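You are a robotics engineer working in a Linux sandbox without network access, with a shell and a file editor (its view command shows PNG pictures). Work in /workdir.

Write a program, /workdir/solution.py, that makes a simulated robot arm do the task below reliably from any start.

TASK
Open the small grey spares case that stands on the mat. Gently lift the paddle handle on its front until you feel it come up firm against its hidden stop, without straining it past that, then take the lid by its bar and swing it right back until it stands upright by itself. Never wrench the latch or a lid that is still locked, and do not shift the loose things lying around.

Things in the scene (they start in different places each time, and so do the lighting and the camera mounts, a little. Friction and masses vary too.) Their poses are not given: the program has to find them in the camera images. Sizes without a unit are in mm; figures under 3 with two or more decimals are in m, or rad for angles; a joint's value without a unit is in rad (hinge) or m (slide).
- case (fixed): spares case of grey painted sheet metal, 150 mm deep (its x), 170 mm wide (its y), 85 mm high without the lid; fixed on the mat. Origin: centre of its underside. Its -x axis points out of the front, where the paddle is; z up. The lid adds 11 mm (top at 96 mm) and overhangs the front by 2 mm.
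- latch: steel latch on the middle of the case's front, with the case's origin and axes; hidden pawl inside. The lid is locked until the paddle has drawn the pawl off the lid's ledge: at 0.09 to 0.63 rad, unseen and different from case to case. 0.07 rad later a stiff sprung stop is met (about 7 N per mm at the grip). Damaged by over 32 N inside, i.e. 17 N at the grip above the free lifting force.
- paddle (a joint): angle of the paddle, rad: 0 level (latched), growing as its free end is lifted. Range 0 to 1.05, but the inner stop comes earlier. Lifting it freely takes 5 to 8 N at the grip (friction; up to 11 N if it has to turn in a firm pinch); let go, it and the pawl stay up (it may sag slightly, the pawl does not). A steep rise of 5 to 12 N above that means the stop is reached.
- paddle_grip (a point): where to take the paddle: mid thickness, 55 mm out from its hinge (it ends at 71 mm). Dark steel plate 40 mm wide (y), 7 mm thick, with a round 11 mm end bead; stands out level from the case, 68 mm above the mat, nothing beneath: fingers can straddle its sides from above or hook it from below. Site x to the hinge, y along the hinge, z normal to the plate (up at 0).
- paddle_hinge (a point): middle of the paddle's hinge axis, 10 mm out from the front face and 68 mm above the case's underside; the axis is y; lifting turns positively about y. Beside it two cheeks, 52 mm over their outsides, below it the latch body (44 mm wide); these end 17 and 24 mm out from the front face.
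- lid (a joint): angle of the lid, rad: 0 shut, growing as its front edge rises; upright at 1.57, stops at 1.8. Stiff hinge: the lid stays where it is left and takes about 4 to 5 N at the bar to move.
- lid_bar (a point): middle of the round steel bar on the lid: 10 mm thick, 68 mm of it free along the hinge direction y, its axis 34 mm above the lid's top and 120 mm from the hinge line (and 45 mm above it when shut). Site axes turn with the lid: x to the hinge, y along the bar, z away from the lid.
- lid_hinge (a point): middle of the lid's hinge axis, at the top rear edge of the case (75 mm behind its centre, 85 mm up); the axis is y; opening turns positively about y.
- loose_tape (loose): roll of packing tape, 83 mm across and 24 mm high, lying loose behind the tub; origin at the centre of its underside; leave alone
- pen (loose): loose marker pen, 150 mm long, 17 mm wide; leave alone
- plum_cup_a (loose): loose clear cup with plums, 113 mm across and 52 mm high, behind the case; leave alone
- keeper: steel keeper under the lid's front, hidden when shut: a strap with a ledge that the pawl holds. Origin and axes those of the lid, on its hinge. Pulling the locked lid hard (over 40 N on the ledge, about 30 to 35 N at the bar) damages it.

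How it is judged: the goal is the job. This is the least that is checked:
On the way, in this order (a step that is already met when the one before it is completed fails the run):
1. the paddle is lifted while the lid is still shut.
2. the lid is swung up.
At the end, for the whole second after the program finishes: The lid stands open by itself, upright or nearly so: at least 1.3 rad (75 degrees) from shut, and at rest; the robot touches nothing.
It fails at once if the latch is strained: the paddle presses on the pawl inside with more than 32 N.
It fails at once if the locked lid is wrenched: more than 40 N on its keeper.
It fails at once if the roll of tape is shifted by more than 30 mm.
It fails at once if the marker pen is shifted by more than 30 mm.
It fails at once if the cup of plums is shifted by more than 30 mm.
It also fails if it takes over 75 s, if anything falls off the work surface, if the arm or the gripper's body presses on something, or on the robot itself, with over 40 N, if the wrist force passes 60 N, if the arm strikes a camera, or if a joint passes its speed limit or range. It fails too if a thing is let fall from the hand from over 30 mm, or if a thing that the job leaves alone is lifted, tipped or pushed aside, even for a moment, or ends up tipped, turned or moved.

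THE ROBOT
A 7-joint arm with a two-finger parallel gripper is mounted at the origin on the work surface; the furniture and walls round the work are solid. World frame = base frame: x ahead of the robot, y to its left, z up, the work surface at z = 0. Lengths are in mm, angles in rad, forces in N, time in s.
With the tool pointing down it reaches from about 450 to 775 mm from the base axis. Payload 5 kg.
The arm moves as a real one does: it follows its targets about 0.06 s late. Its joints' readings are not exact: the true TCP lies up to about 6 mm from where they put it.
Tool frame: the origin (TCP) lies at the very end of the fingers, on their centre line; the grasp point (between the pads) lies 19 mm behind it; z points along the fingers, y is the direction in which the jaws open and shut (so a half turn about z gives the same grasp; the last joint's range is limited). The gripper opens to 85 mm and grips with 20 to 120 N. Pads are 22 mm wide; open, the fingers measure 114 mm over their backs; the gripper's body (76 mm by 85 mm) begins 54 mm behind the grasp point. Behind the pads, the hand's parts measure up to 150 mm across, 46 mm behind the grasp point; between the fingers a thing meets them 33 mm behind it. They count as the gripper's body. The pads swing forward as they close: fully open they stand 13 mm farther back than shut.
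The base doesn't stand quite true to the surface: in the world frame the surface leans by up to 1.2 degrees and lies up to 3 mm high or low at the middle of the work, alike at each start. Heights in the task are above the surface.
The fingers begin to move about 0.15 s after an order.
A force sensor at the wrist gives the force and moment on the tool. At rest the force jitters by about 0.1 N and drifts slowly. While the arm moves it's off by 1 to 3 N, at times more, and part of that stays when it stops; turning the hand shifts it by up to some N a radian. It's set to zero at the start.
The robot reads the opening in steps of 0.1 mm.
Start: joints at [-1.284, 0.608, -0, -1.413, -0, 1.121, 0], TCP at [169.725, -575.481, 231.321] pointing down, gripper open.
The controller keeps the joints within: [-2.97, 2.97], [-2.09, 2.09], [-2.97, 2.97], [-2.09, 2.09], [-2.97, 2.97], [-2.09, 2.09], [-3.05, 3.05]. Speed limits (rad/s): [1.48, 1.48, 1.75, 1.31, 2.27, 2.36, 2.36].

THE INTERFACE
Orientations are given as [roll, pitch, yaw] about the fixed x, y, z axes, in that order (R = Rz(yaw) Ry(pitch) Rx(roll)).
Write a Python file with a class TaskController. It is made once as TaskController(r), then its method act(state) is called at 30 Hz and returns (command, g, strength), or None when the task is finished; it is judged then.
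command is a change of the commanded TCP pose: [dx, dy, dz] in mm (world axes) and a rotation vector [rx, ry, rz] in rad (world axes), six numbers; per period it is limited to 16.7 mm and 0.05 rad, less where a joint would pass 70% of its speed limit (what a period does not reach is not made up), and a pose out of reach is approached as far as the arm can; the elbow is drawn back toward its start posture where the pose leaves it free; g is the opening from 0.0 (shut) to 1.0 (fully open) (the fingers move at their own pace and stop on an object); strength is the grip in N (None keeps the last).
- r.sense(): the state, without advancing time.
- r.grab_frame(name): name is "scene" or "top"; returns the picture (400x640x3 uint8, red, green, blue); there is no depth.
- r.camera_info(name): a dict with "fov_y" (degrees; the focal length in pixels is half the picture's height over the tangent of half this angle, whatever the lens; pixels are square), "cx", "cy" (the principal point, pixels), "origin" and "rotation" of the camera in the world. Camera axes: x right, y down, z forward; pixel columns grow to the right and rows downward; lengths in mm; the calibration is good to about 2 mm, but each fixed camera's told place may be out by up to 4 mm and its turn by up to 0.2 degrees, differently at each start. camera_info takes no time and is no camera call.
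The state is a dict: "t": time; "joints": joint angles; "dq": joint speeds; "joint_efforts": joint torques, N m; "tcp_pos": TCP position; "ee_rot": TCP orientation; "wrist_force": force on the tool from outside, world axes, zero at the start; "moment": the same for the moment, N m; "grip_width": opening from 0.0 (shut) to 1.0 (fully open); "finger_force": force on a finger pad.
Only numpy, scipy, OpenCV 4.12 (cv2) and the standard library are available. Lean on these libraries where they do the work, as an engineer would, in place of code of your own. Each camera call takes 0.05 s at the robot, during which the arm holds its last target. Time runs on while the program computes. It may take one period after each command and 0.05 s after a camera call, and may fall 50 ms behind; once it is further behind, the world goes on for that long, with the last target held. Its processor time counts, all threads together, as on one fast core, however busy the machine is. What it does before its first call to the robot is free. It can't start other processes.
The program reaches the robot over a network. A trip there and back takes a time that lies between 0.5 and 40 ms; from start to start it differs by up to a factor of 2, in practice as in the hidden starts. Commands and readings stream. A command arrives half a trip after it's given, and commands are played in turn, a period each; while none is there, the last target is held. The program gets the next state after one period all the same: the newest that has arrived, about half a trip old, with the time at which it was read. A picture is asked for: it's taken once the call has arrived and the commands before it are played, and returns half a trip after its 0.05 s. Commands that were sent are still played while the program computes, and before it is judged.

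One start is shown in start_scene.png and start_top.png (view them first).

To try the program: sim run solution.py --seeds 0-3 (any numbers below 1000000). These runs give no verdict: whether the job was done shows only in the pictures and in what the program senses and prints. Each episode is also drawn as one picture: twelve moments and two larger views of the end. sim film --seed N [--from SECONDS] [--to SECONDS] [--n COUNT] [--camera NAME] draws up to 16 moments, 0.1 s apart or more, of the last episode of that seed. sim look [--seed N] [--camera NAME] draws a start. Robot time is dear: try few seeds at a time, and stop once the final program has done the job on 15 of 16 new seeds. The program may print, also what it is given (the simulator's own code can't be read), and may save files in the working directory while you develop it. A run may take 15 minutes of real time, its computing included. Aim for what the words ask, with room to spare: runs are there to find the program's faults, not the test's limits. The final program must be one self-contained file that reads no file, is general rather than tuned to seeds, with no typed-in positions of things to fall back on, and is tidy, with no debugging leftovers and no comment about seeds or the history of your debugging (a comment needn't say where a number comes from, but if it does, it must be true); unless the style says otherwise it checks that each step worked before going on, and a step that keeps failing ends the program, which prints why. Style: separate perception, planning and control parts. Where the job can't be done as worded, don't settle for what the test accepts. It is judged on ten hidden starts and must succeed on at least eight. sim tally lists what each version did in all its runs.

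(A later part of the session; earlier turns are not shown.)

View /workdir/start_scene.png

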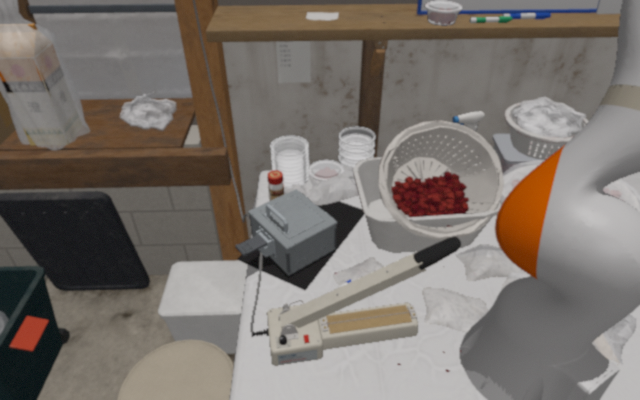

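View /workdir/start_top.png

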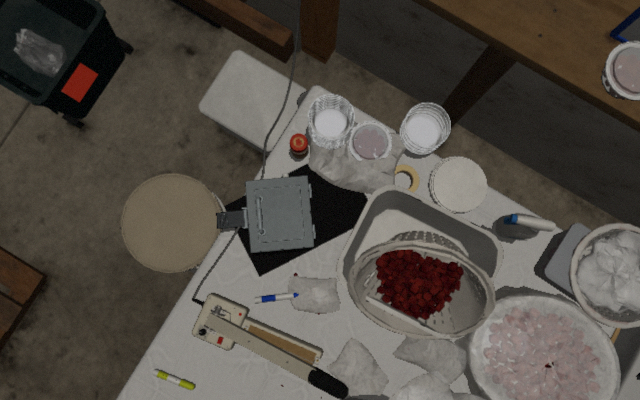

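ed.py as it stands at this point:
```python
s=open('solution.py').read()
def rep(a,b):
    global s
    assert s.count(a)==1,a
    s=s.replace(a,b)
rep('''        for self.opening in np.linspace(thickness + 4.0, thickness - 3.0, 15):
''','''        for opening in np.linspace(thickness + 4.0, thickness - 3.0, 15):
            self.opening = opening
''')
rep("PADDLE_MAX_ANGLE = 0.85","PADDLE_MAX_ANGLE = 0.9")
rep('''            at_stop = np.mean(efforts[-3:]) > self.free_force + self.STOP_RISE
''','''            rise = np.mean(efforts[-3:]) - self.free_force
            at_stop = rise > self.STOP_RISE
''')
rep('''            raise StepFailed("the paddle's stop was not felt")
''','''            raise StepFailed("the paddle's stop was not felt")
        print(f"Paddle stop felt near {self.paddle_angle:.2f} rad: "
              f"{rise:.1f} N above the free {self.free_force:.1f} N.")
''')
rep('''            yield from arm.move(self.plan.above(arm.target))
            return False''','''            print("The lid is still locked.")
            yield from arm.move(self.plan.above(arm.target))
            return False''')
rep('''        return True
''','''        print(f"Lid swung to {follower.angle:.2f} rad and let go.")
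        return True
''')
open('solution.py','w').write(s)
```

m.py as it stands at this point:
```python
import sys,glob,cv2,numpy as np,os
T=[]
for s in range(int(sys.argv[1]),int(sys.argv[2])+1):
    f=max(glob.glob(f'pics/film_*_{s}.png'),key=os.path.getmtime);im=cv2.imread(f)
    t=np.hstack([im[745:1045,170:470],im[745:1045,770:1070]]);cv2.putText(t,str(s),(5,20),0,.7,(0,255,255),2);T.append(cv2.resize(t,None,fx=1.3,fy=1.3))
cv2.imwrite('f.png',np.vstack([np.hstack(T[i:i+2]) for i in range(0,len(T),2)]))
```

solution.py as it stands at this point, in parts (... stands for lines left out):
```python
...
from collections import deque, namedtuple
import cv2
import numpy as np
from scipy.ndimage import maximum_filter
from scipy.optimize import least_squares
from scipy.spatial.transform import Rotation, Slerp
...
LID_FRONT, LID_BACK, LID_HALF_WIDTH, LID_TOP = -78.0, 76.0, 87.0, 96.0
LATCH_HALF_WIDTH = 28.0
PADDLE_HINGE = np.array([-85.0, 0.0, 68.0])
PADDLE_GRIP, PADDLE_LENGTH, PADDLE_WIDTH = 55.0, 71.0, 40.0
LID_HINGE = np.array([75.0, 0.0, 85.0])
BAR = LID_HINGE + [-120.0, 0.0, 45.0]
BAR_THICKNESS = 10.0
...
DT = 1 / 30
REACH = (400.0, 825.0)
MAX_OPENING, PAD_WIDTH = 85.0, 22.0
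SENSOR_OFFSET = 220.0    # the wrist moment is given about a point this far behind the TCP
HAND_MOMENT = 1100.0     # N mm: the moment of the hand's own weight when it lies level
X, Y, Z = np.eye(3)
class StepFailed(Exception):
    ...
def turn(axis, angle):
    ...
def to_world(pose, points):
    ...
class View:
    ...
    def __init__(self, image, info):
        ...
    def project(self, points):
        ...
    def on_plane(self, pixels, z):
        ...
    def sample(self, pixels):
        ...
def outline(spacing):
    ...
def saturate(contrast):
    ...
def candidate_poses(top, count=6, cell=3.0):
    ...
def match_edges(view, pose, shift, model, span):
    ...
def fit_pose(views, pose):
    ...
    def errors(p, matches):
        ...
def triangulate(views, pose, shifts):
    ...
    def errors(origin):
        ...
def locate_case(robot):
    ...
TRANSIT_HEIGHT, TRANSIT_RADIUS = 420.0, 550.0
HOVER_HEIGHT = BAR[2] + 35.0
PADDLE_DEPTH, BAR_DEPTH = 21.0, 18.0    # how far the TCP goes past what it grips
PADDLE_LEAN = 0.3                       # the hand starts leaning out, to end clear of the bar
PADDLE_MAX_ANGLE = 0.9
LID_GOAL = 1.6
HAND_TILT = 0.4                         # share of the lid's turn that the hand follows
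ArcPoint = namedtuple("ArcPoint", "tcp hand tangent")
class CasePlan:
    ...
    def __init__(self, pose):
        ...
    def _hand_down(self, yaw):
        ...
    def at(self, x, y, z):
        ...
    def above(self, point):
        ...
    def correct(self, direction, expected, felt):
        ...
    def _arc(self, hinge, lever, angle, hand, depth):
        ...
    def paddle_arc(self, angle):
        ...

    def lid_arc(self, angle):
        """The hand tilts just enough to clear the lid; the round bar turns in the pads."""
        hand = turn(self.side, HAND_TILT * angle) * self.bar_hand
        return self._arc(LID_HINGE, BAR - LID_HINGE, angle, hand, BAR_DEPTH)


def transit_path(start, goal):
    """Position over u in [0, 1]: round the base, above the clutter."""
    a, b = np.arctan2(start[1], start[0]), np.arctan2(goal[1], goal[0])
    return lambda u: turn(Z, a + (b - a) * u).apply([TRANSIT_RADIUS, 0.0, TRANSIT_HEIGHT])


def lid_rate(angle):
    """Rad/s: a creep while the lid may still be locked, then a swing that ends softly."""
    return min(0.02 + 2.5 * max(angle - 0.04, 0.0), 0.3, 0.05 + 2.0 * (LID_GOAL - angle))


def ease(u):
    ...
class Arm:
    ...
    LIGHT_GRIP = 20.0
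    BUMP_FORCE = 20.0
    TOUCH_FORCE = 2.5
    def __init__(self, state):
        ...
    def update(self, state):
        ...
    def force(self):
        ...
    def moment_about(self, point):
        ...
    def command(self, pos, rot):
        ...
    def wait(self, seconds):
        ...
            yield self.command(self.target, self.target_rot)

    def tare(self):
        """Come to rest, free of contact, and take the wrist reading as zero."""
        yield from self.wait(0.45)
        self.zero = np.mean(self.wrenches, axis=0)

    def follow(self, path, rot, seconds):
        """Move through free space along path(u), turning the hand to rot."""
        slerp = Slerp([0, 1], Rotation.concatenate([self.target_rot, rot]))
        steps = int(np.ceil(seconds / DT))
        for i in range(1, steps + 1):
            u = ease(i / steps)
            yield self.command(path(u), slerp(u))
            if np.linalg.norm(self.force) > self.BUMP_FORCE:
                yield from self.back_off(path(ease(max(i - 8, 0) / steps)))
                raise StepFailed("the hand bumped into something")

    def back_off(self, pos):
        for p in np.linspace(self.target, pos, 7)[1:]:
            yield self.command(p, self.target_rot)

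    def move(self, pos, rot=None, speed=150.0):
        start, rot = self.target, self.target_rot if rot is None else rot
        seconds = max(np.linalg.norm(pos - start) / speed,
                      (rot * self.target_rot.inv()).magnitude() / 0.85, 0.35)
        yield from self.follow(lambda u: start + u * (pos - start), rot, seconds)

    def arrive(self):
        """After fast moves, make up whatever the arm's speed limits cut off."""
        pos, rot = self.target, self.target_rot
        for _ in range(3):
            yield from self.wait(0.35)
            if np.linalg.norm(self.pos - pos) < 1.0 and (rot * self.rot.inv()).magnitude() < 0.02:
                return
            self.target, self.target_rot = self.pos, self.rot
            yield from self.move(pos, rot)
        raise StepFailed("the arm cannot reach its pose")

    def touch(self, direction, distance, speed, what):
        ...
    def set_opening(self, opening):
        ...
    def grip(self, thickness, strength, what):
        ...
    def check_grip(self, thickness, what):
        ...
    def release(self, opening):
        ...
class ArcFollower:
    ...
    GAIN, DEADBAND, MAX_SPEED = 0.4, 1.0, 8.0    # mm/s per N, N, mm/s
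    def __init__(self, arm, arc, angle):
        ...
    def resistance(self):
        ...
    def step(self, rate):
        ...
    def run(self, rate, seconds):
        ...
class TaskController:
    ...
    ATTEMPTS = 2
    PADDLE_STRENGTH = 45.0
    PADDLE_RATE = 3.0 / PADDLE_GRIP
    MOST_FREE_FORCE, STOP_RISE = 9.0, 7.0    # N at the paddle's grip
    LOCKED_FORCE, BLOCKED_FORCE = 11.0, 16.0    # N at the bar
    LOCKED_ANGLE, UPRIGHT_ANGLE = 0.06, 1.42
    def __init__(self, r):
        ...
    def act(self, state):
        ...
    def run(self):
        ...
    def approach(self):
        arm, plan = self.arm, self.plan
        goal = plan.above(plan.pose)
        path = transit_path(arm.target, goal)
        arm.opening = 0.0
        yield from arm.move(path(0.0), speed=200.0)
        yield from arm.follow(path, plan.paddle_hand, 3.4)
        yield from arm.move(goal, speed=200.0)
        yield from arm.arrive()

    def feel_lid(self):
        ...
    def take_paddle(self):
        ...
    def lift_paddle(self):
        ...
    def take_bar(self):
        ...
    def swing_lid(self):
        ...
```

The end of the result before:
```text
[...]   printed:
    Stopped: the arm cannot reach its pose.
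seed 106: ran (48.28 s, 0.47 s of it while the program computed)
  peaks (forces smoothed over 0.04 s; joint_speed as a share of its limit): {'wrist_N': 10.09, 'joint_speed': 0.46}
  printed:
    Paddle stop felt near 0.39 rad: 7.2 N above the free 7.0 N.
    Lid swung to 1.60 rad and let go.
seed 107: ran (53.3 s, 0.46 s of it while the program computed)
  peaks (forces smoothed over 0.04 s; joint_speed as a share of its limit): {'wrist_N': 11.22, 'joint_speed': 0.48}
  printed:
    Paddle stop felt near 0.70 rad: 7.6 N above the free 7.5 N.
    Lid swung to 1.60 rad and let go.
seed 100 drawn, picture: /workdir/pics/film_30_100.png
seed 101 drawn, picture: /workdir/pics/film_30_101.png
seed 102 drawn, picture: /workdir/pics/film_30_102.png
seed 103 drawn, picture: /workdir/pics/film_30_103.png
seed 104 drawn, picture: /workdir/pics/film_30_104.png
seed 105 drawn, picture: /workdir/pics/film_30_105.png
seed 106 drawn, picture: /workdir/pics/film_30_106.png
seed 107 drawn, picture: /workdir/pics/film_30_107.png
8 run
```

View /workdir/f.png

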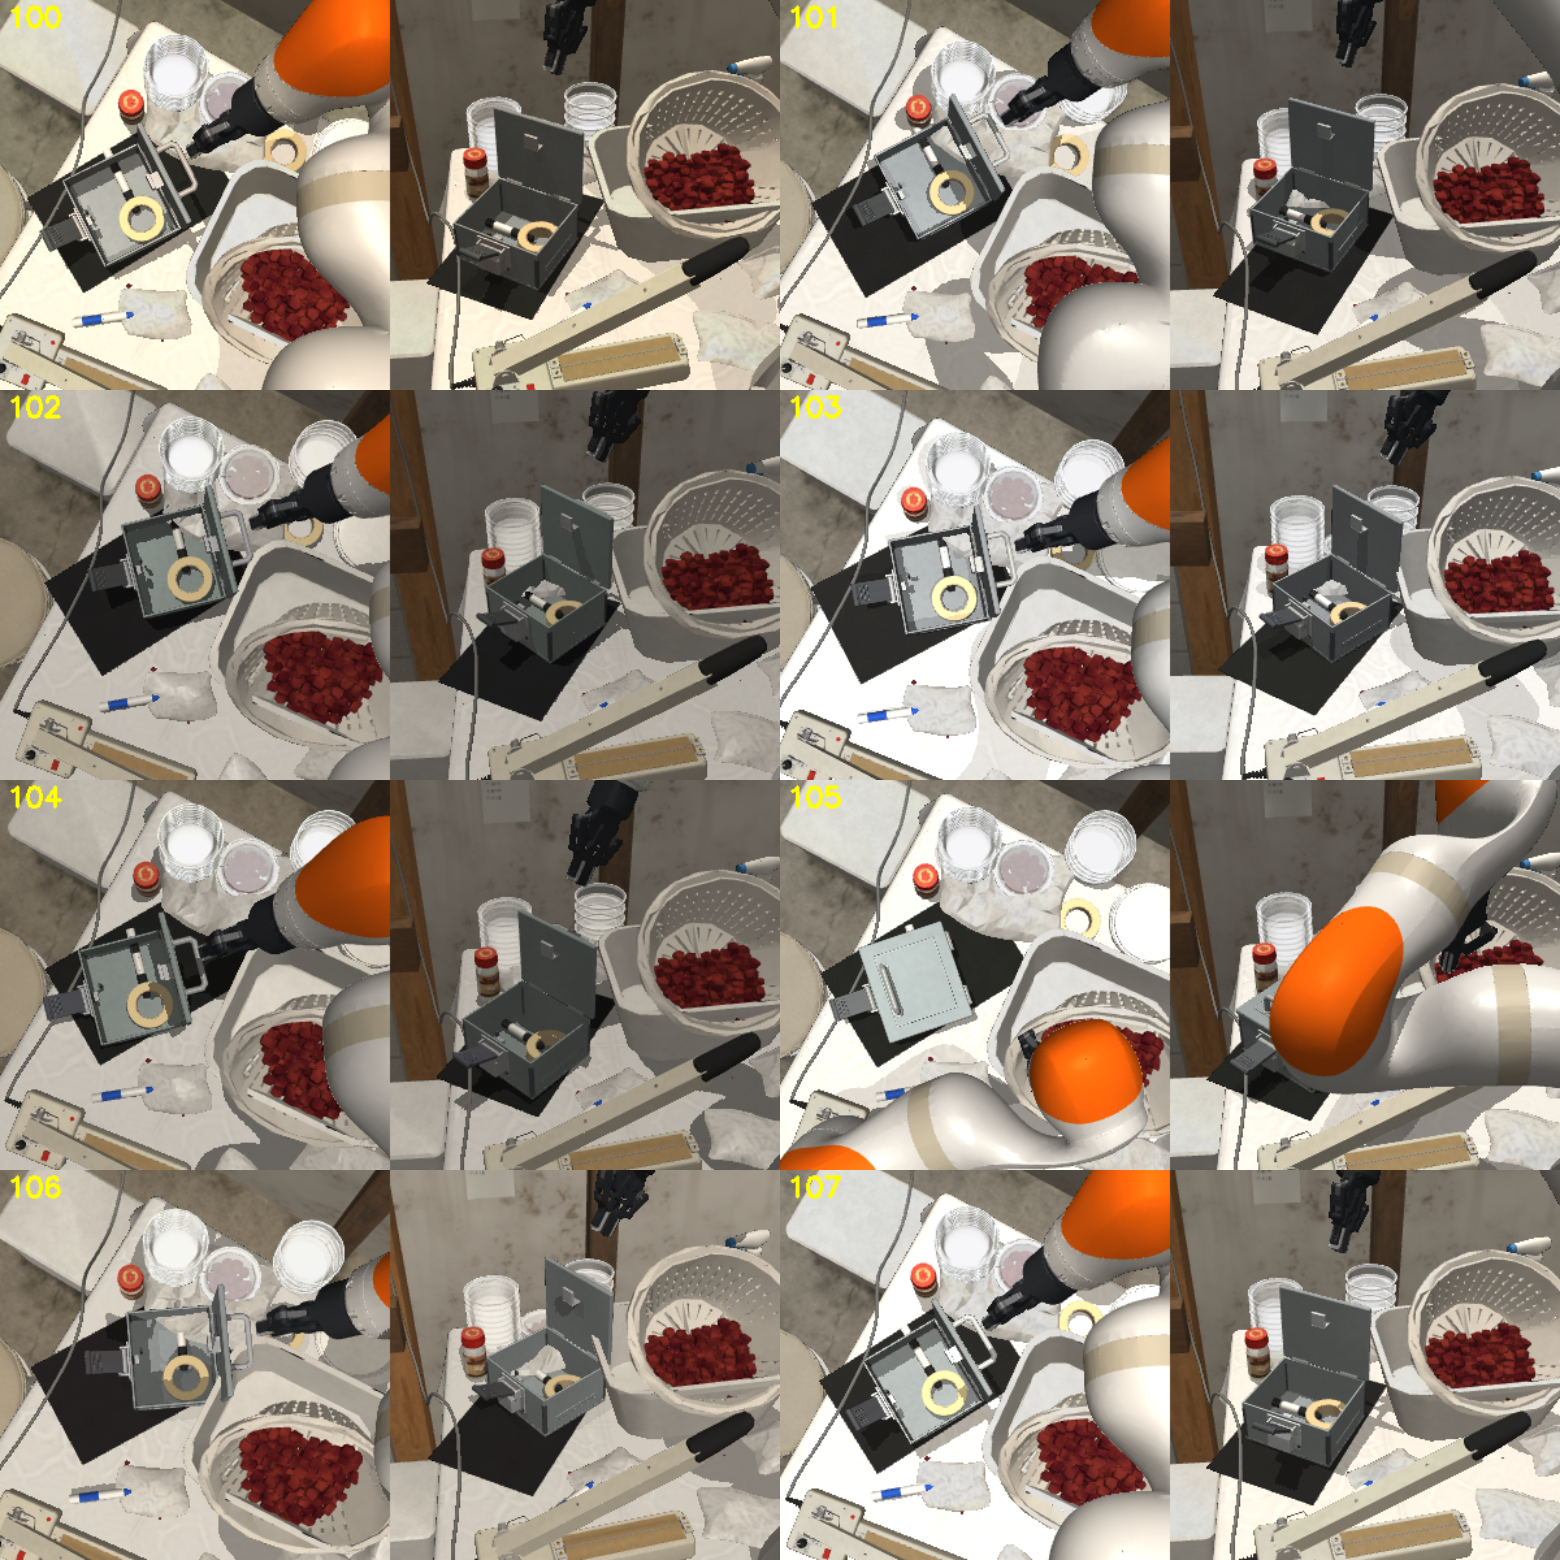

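```bash
cd /workdir; cat > ed.py <<'E'
s=open('solution.py').read()
def rep(a,b):
    global s
    assert s.count(a)==1,a
    s=s.replace(a,b)
a=s.index("def transit_path");b=s.index("def lid_rate")
s=s[:a]+'''def straight_path(start, start_hand, goal, goal_hand):
    """(Position, hand orientation) over u in [0, 1]."""
    slerp = Slerp([0, 1], Rotation.concatenate([start_hand, goal_hand]))
    return lambda u: (start + u * (goal - start), slerp(u))


def transit_path(start, start_hand, goal, goal_hand):
    """A path round the base, above the clutter.

    The hand's turn is interpolated as seen from the turning arm, so that the last joint
    goes the short way even when the hand makes over half a turn in the world.
    """
    a, b = np.arctan2(start[1], start[0]), np.arctan2(goal[1], goal[0])
    on_arm = Slerp([0, 1], Rotation.concatenate([turn(Z, -a) * start_hand,
                                                 turn(Z, -b) * goal_hand]))

    def path(u):
        base = turn(Z, a + (b - a) * u)
        return base.apply([TRANSIT_RADIUS, 0.0, TRANSIT_HEIGHT]), base * on_arm(u)
    return path


'''+s[b:]
a=s.index("    def follow(");b=s.index("    def back_off")
s=s[:a]+'''    def follow(self, path, seconds):
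        """Move along a path through free space."""
        steps = int(np.ceil(seconds / DT))
        for i in range(1, steps + 1):
            yield self.command(*path(ease(i / steps)))
            if np.linalg.norm(self.force) > self.BUMP_FORCE:
                yield from self.back_off(path(ease(max(i - 8, 0) / steps))[0])
                raise StepFailed("the hand bumped into something")
            if not self.on_target(130.0, 0.5):
                raise StepFailed("the arm does not follow its path")

    def on_target(self, distance, angle):
        return (np.linalg.norm(self.pos - self.target) < distance
                and (self.target_rot * self.rot.inv()).magnitude() < angle)

'''+s[b:]
rep('''        start, rot = self.target, self.target_rot if rot is None else rot
        seconds = max(np.linalg.norm(pos - start) / speed,''','''        rot = self.target_rot if rot is None else rot
        seconds = max(np.linalg.norm(pos - self.target) / speed,''')
rep("self.follow(lambda u: start + u * (pos - start), rot, seconds)","self.follow(straight_path(self.target, self.target_rot, pos, rot), seconds)")
rep("if np.linalg.norm(self.pos - pos) < 1.0 and (rot * self.rot.inv()).magnitude() < 0.02:","if self.on_target(1.0, 0.02):")
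rep("transit_path(arm.target, goal)","transit_path(arm.target, arm.target_rot, goal, plan.paddle_hand)")
rep("arm.move(path(0.0), speed=200.0)","arm.move(*path(0.0), speed=200.0)")
rep("arm.follow(path, plan.paddle_hand, 3.4)","arm.follow(path, 4.0)")
open('solution.py','w').write(s)
E
python3 ed.py; sim run solution.py --seeds 105 | grep -v drawn; sim run solution.py --seeds 200-207 | grep -v 'drawn\|printed'; python3 m.py 200 207
```

View /workdir/f.png

```text
seed 105: ran (51.45 s, 0.47 s of it while the program computed)
  peaks (forces smoothed over 0.04 s; joint_speed as a share of its limit): {'wrist_N': 9.44, 'joint_speed': 0.51}
  printed:
    Paddle stop felt near 0.54 rad: 7.0 N above the free 4.6 N.
    Lid swung to 1.60 rad and let go.
1 run
seed 200: ran (50.55 s, 0.43 s of it while the program computed)
  peaks (forces smoothed over 0.04 s; joint_speed as a share of its limit): {'wrist_N': 10.18, 'joint_speed': 0.48}
    Paddle stop felt near 0.47 rad: 7.3 N above the free 8.3 N.
    Lid swung to 1.60 rad and let go.
seed 201: ran (54.4 s, 0.44 s of it while the program computed)
  peaks (forces smoothed over 0.04 s; joint_speed as a share of its limit): {'wrist_N': 9.59, 'joint_speed': 0.58}
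    Paddle stop felt near 0.71 rad: 7.3 N above the free 8.1 N.
    Lid swung to 1.60 rad and let go.
seed 202: ran (46.88 s, 0.43 s of it while the program computed)
  peaks (forces smoothed over 0.04 s; joint_speed as a share of its limit): {'wrist_N': 9.13, 'joint_speed': 0.52}
    Paddle stop felt near 0.36 rad: 7.2 N above the free 6.6 N.
    Lid swung to 1.60 rad and let go.
seed 203: ran (53.43 s, 0.45 s of it while the program computed)
  peaks (forces smoothed over 0.04 s; joint_speed as a share of its limit): {'wrist_N': 9.54, 'joint_speed': 0.52}
    Paddle stop felt near 0.59 rad: 7.0 N above the free 7.6 N.
    Lid swung to 1.60 rad and let go.
seed 204: ran (54.28 s, 0.47 s of it while the program computed)
  peaks (forces smoothed over 0.04 s; joint_speed as a share of its limit): {'wrist_N': 9.15, 'joint_speed': 0.59}
    Paddle stop felt near 0.75 rad: 7.4 N above the free 7.8 N.
    Lid swung to 1.60 rad and let go.
seed 205: ran (53.66 s, 0.45 s of it while the program computed)
  peaks (forces smoothed over 0.04 s; joint_speed as a share of its limit): {'wrist_N': 9.3, 'joint_speed': 0.54}
    Paddle stop felt near 0.65 rad: 7.0 N above the free 6.3 N.
    Lid swung to 1.60 rad and let go.
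seed 206: ran (54.16 s, 0.48 s of it while the program computed)
  peaks (forces smoothed over 0.04 s; joint_speed as a share of its limit): {'wrist_N': 11.38, 'joint_speed': 0.57}
    Paddle stop felt near 0.71 rad: 7.1 N above the free 7.3 N.
    Lid swung to 1.60 rad and let go.
seed 207: ran (53.19 s, 0.46 s of it while the program computed)
  peaks (forces smoothed over 0.04 s; joint_speed as a share of its limit): {'wrist_N': 9.8, 'joint_speed': 0.51}
    Paddle stop felt near 0.57 rad: 7.2 N above the free 5.6 N.
    Lid swung to 1.60 rad and let go.
8 run
```

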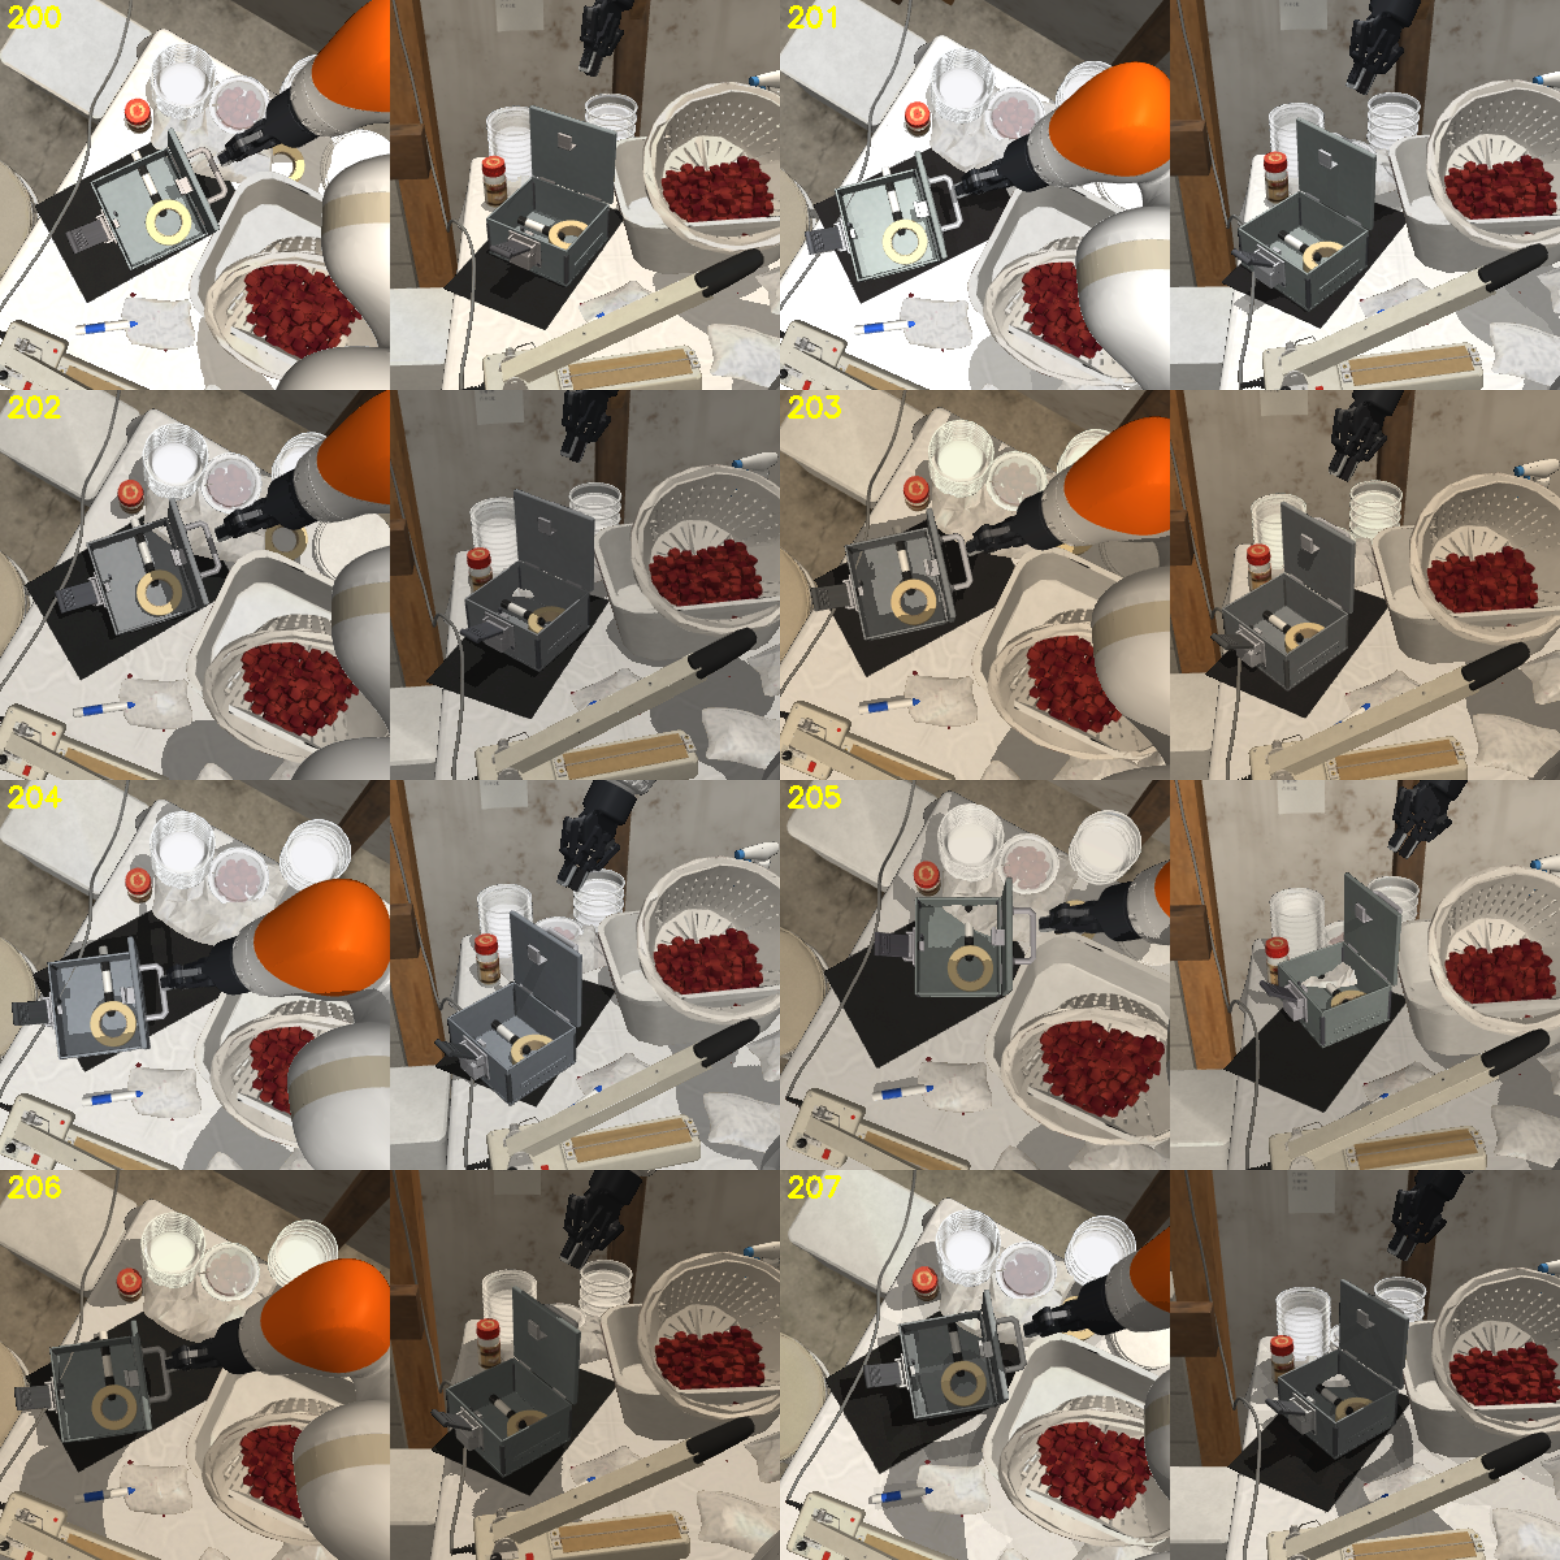

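```bash
cd /workdir; sim run solution.py --seeds 208-215 | grep -v 'drawn\|printed'; python3 m.py 208 215; sim tally; sed -n 170,260p solution.py
```

View /workdir/f.png

```text
seed 208: ran (52.59 s, 0.45 s of it while the program computed)
  peaks (forces smoothed over 0.04 s; joint_speed as a share of its limit): {'wrist_N': 11.17, 'joint_speed': 0.52}
    Paddle stop felt near 0.60 rad: 7.2 N above the free 7.3 N.
    Lid swung to 1.60 rad and let go.
seed 209: ran (50.12 s, 0.45 s of it while the program computed)
  peaks (forces smoothed over 0.04 s; joint_speed as a share of its limit): {'wrist_N': 9.75, 'joint_speed': 0.49}
    Paddle stop felt near 0.49 rad: 7.5 N above the free 7.0 N.
    Lid swung to 1.60 rad and let go.
seed 210: ran (53.21 s, 0.47 s of it while the program computed)
  peaks (forces smoothed over 0.04 s; joint_speed as a share of its limit): {'wrist_N': 8.62, 'joint_speed': 0.45}
    Paddle stop felt near 0.68 rad: 7.1 N above the free 8.4 N.
    Lid swung to 1.60 rad and let go.
seed 211: ran (50.58 s, 0.44 s of it while the program computed)
  peaks (forces smoothed over 0.04 s; joint_speed as a share of its limit): {'wrist_N': 9.96, 'joint_speed': 0.5}
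    Paddle stop felt near 0.50 rad: 7.6 N above the free 6.3 N.
    Lid swung to 1.60 rad and let go.
seed 212: ran (47.1 s, 0.46 s of it while the program computed)
  peaks (forces smoothed over 0.04 s; joint_speed as a share of its limit): {'wrist_N': 9.86, 'joint_speed': 0.44}
    Paddle stop felt near 0.34 rad: 7.2 N above the free 7.7 N.
    Lid swung to 1.60 rad and let go.
seed 213: ran (47.99 s, 0.48 s of it while the program computed)
  peaks (forces smoothed over 0.04 s; joint_speed as a share of its limit): {'wrist_N': 9.15, 'joint_speed': 0.5}
    Paddle stop felt near 0.35 rad: 7.3 N above the free 6.6 N.
    Lid swung to 1.60 rad and let go.
seed 214: ran (52.18 s, 0.49 s of it while the program computed)
  peaks (forces smoothed over 0.04 s; joint_speed as a share of its limit): {'wrist_N': 9.63, 'joint_speed': 0.53}
    Paddle stop felt near 0.59 rad: 7.3 N above the free 6.2 N.
    Lid swung to 1.60 rad and let go.
seed 215: ran (54.43 s, 0.46 s of it while the program computed)
  peaks (forces smoothed over 0.04 s; joint_speed as a share of its limit): {'wrist_N': 9.87, 'joint_speed': 0.45}
    Paddle stop felt near 0.70 rad: 7.4 N above the free 7.0 N.
    Lid swung to 1.60 rad and let go.
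8 run
version 1, cap.py: 14 runs, on seeds 0-13; peak wrist force 0 N, highest fall 0 mm, largest shift of a thing to be left alone 0 mm
version 2, dev.py: 1 runs, on seeds 0; peak wrist force 19 N, highest fall 0 mm, largest shift of a thing to be left alone 0 mm
version 3, dev.py: 3 runs, on seeds 0-2; peak wrist force 12 N, highest fall 0 mm, largest shift of a thing to be left alone 0 mm
version 4, dev.py: 4 runs, on seeds 0,9,11-12; peak wrist force 10 N, highest fall 0 mm, largest shift of a thing to be left alone 0 mm
version 5, solution.py: 8 runs, on seeds 100-107; peak wrist force 11 N, highest fall 0 mm, largest shift of a thing to be left alone 0 mm
version 6, solution.py as it stands: 17 runs, on seeds 105,200-215; peak wrist force 11 N, highest fall 0 mm, largest shift of a thing to be left alone 0 mm

def triangulate(views, pose, shifts):
    """Place the case where the lines of sight to its lid meet, near the work surface."""
    pixels = [view.project(pose[:3] + LID_TOP * Z) + shift for view, shift in zip(views, shifts)]

    def errors(origin):
        seen = [view.project(origin + LID_TOP * Z) - pixel for view, pixel in zip(views, pixels)]
        return np.r_[np.ravel(seen), 0.15 * origin[2]]
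    return np.r_[least_squares(errors, pose[:3]).x, pose[3]]


def locate_case(robot):
    """The case's pose (x, y, z, yaw) as the cameras see it."""
    for _ in range(3):
        views = [View(robot.grab_frame(name), robot.camera_info(name)) for name in ("top", "scene")]
        fits = [fit_pose(views, pose) for pose in candidate_poses(views[0])]
        pose, support = max(fits, key=lambda fit: fit[1], default=(None, 0.0))
        if support > 0.57:
            return pose
    raise StepFailed("the case was not found in the pictures")


# ------------------------------------------------------------------ planning

TRANSIT_HEIGHT, TRANSIT_RADIUS = 420.0, 550.0
HOVER_HEIGHT = BAR[2] + 35.0
PADDLE_DEPTH, BAR_DEPTH = 21.0, 18.0    # how far the TCP goes past what it grips
PADDLE_LEAN = 0.3                       # the hand starts leaning out, to end clear of the bar
PADDLE_MAX_ANGLE = 0.9
LID_GOAL = 1.6
HAND_TILT = 0.4                         # share of the lid's turn that the hand follows

ArcPoint = namedtuple("ArcPoint", "tcp hand tangent")


class CasePlan:
    """Places, directions and hand orientations that follow from the case's pose."""

    def __init__(self, pose):
        self.pose = np.array(pose)
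        self.back, self.side = turn(Z, pose[3]).apply([X, Y])
        self.paddle_hand = self._hand_down(pose[3])
        self.bar_hand = self._hand_down(pose[3] + np.pi / 2)

    def _hand_down(self, yaw):
        """Of the two equivalent hand yaws, the one that turns the last joint least."""
        bearing = np.arctan2(self.pose[1], self.pose[0])
        yaw = bearing + (yaw - bearing + np.pi / 2) % np.pi - np.pi / 2
        return Rotation.from_euler("xyz", [np.pi, 0.0, yaw])

    def at(self, x, y, z):
        return to_world(self.pose, np.array([x, y, z]))

    def above(self, point):
        """The place over a point from which the fingers clear the shut case."""
        return np.r_[point[:2], self.pose[2] + HOVER_HEIGHT]

    def correct(self, direction, expected, felt):
        """Move the case along a direction so that a touch lies where it was felt."""
        self.pose[:3] += direction * np.dot(felt - expected, direction)

    def _arc(self, hinge, lever, angle, hand, depth):
        spoke = turn(Z, self.pose[3]).apply(turn(Y, angle).apply(lever))
        return ArcPoint(self.at(*hinge) + spoke + depth * hand.apply(Z), hand,
                        np.cross(self.side, spoke) / np.linalg.norm(spoke))

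    def paddle_arc(self, angle):
        """The hand turns with the paddle, which would creep if it turned in the pinch."""
        hand = turn(self.side, angle - PADDLE_LEAN) * self.paddle_hand
        return self._arc(PADDLE_HINGE, -PADDLE_GRIP * X, angle, hand, PADDLE_DEPTH)

    def lid_arc(self, angle):
        """The hand tilts just enough to clear the lid; the round bar turns in the pads."""
        hand = turn(self.side, HAND_TILT * angle) * self.bar_hand
        return self._arc(LID_HINGE, BAR - LID_HINGE, angle, hand, BAR_DEPTH)


def straight_path(start, start_hand, goal, goal_hand):
    """(Position, hand orientation) over u in [0, 1]."""
    slerp = Slerp([0, 1], Rotation.concatenate([start_hand, goal_hand]))
    return lambda u: (start + u * (goal - start), slerp(u))


def transit_path(start, start_hand, goal, goal_hand):
    """A path round the base, above the clutter.

    The hand's turn is interpolated as seen from the turning arm, so that the last joint
    goes the short way even when the hand makes over half a turn in the world.
    """
    a, b = np.arctan2(start[1], start[0]), np.arctan2(goal[1], goal[0])
    on_arm = Slerp([0, 1], Rotation.concatenate([turn(Z, -a) * start_hand,
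```

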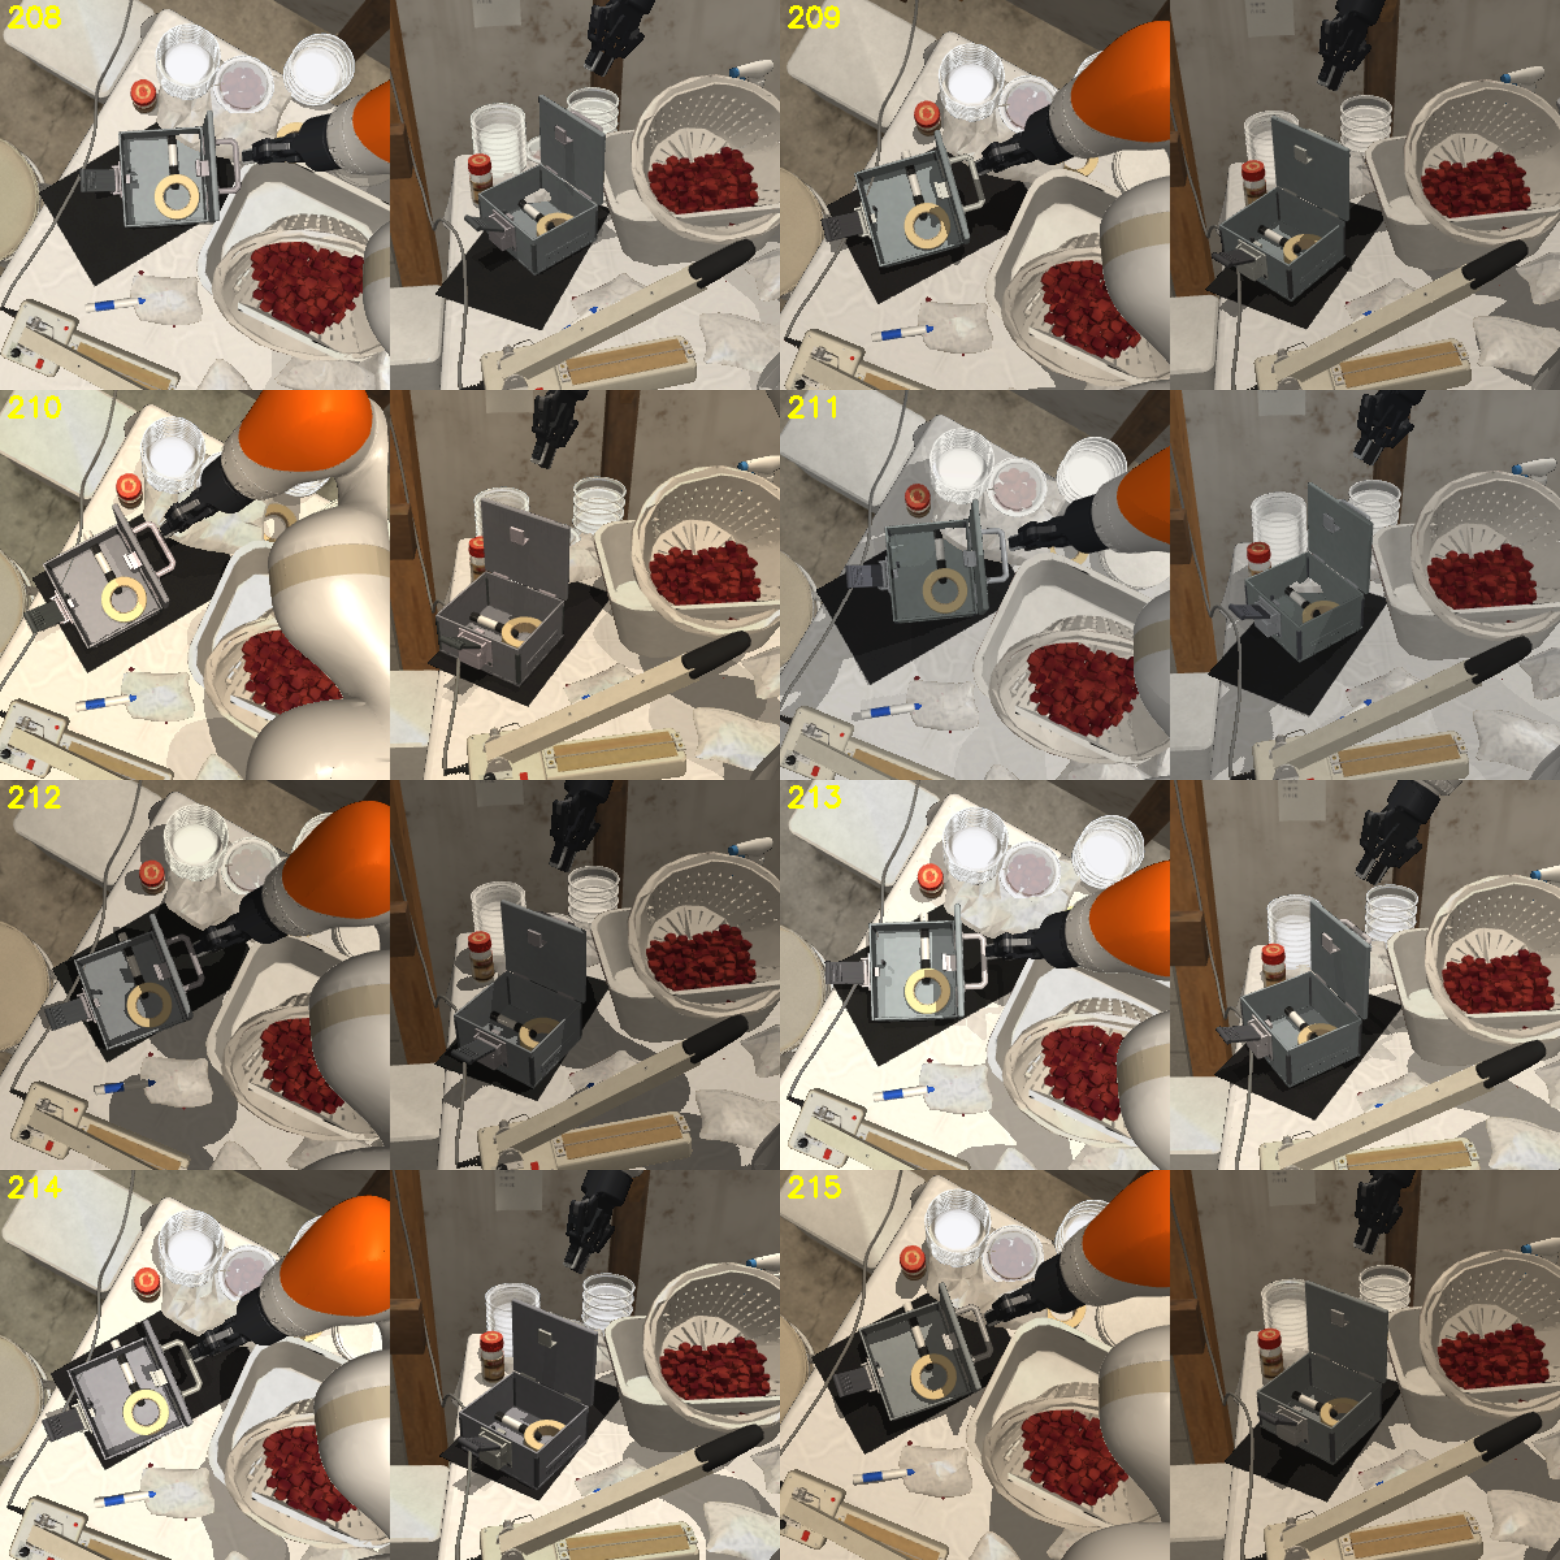

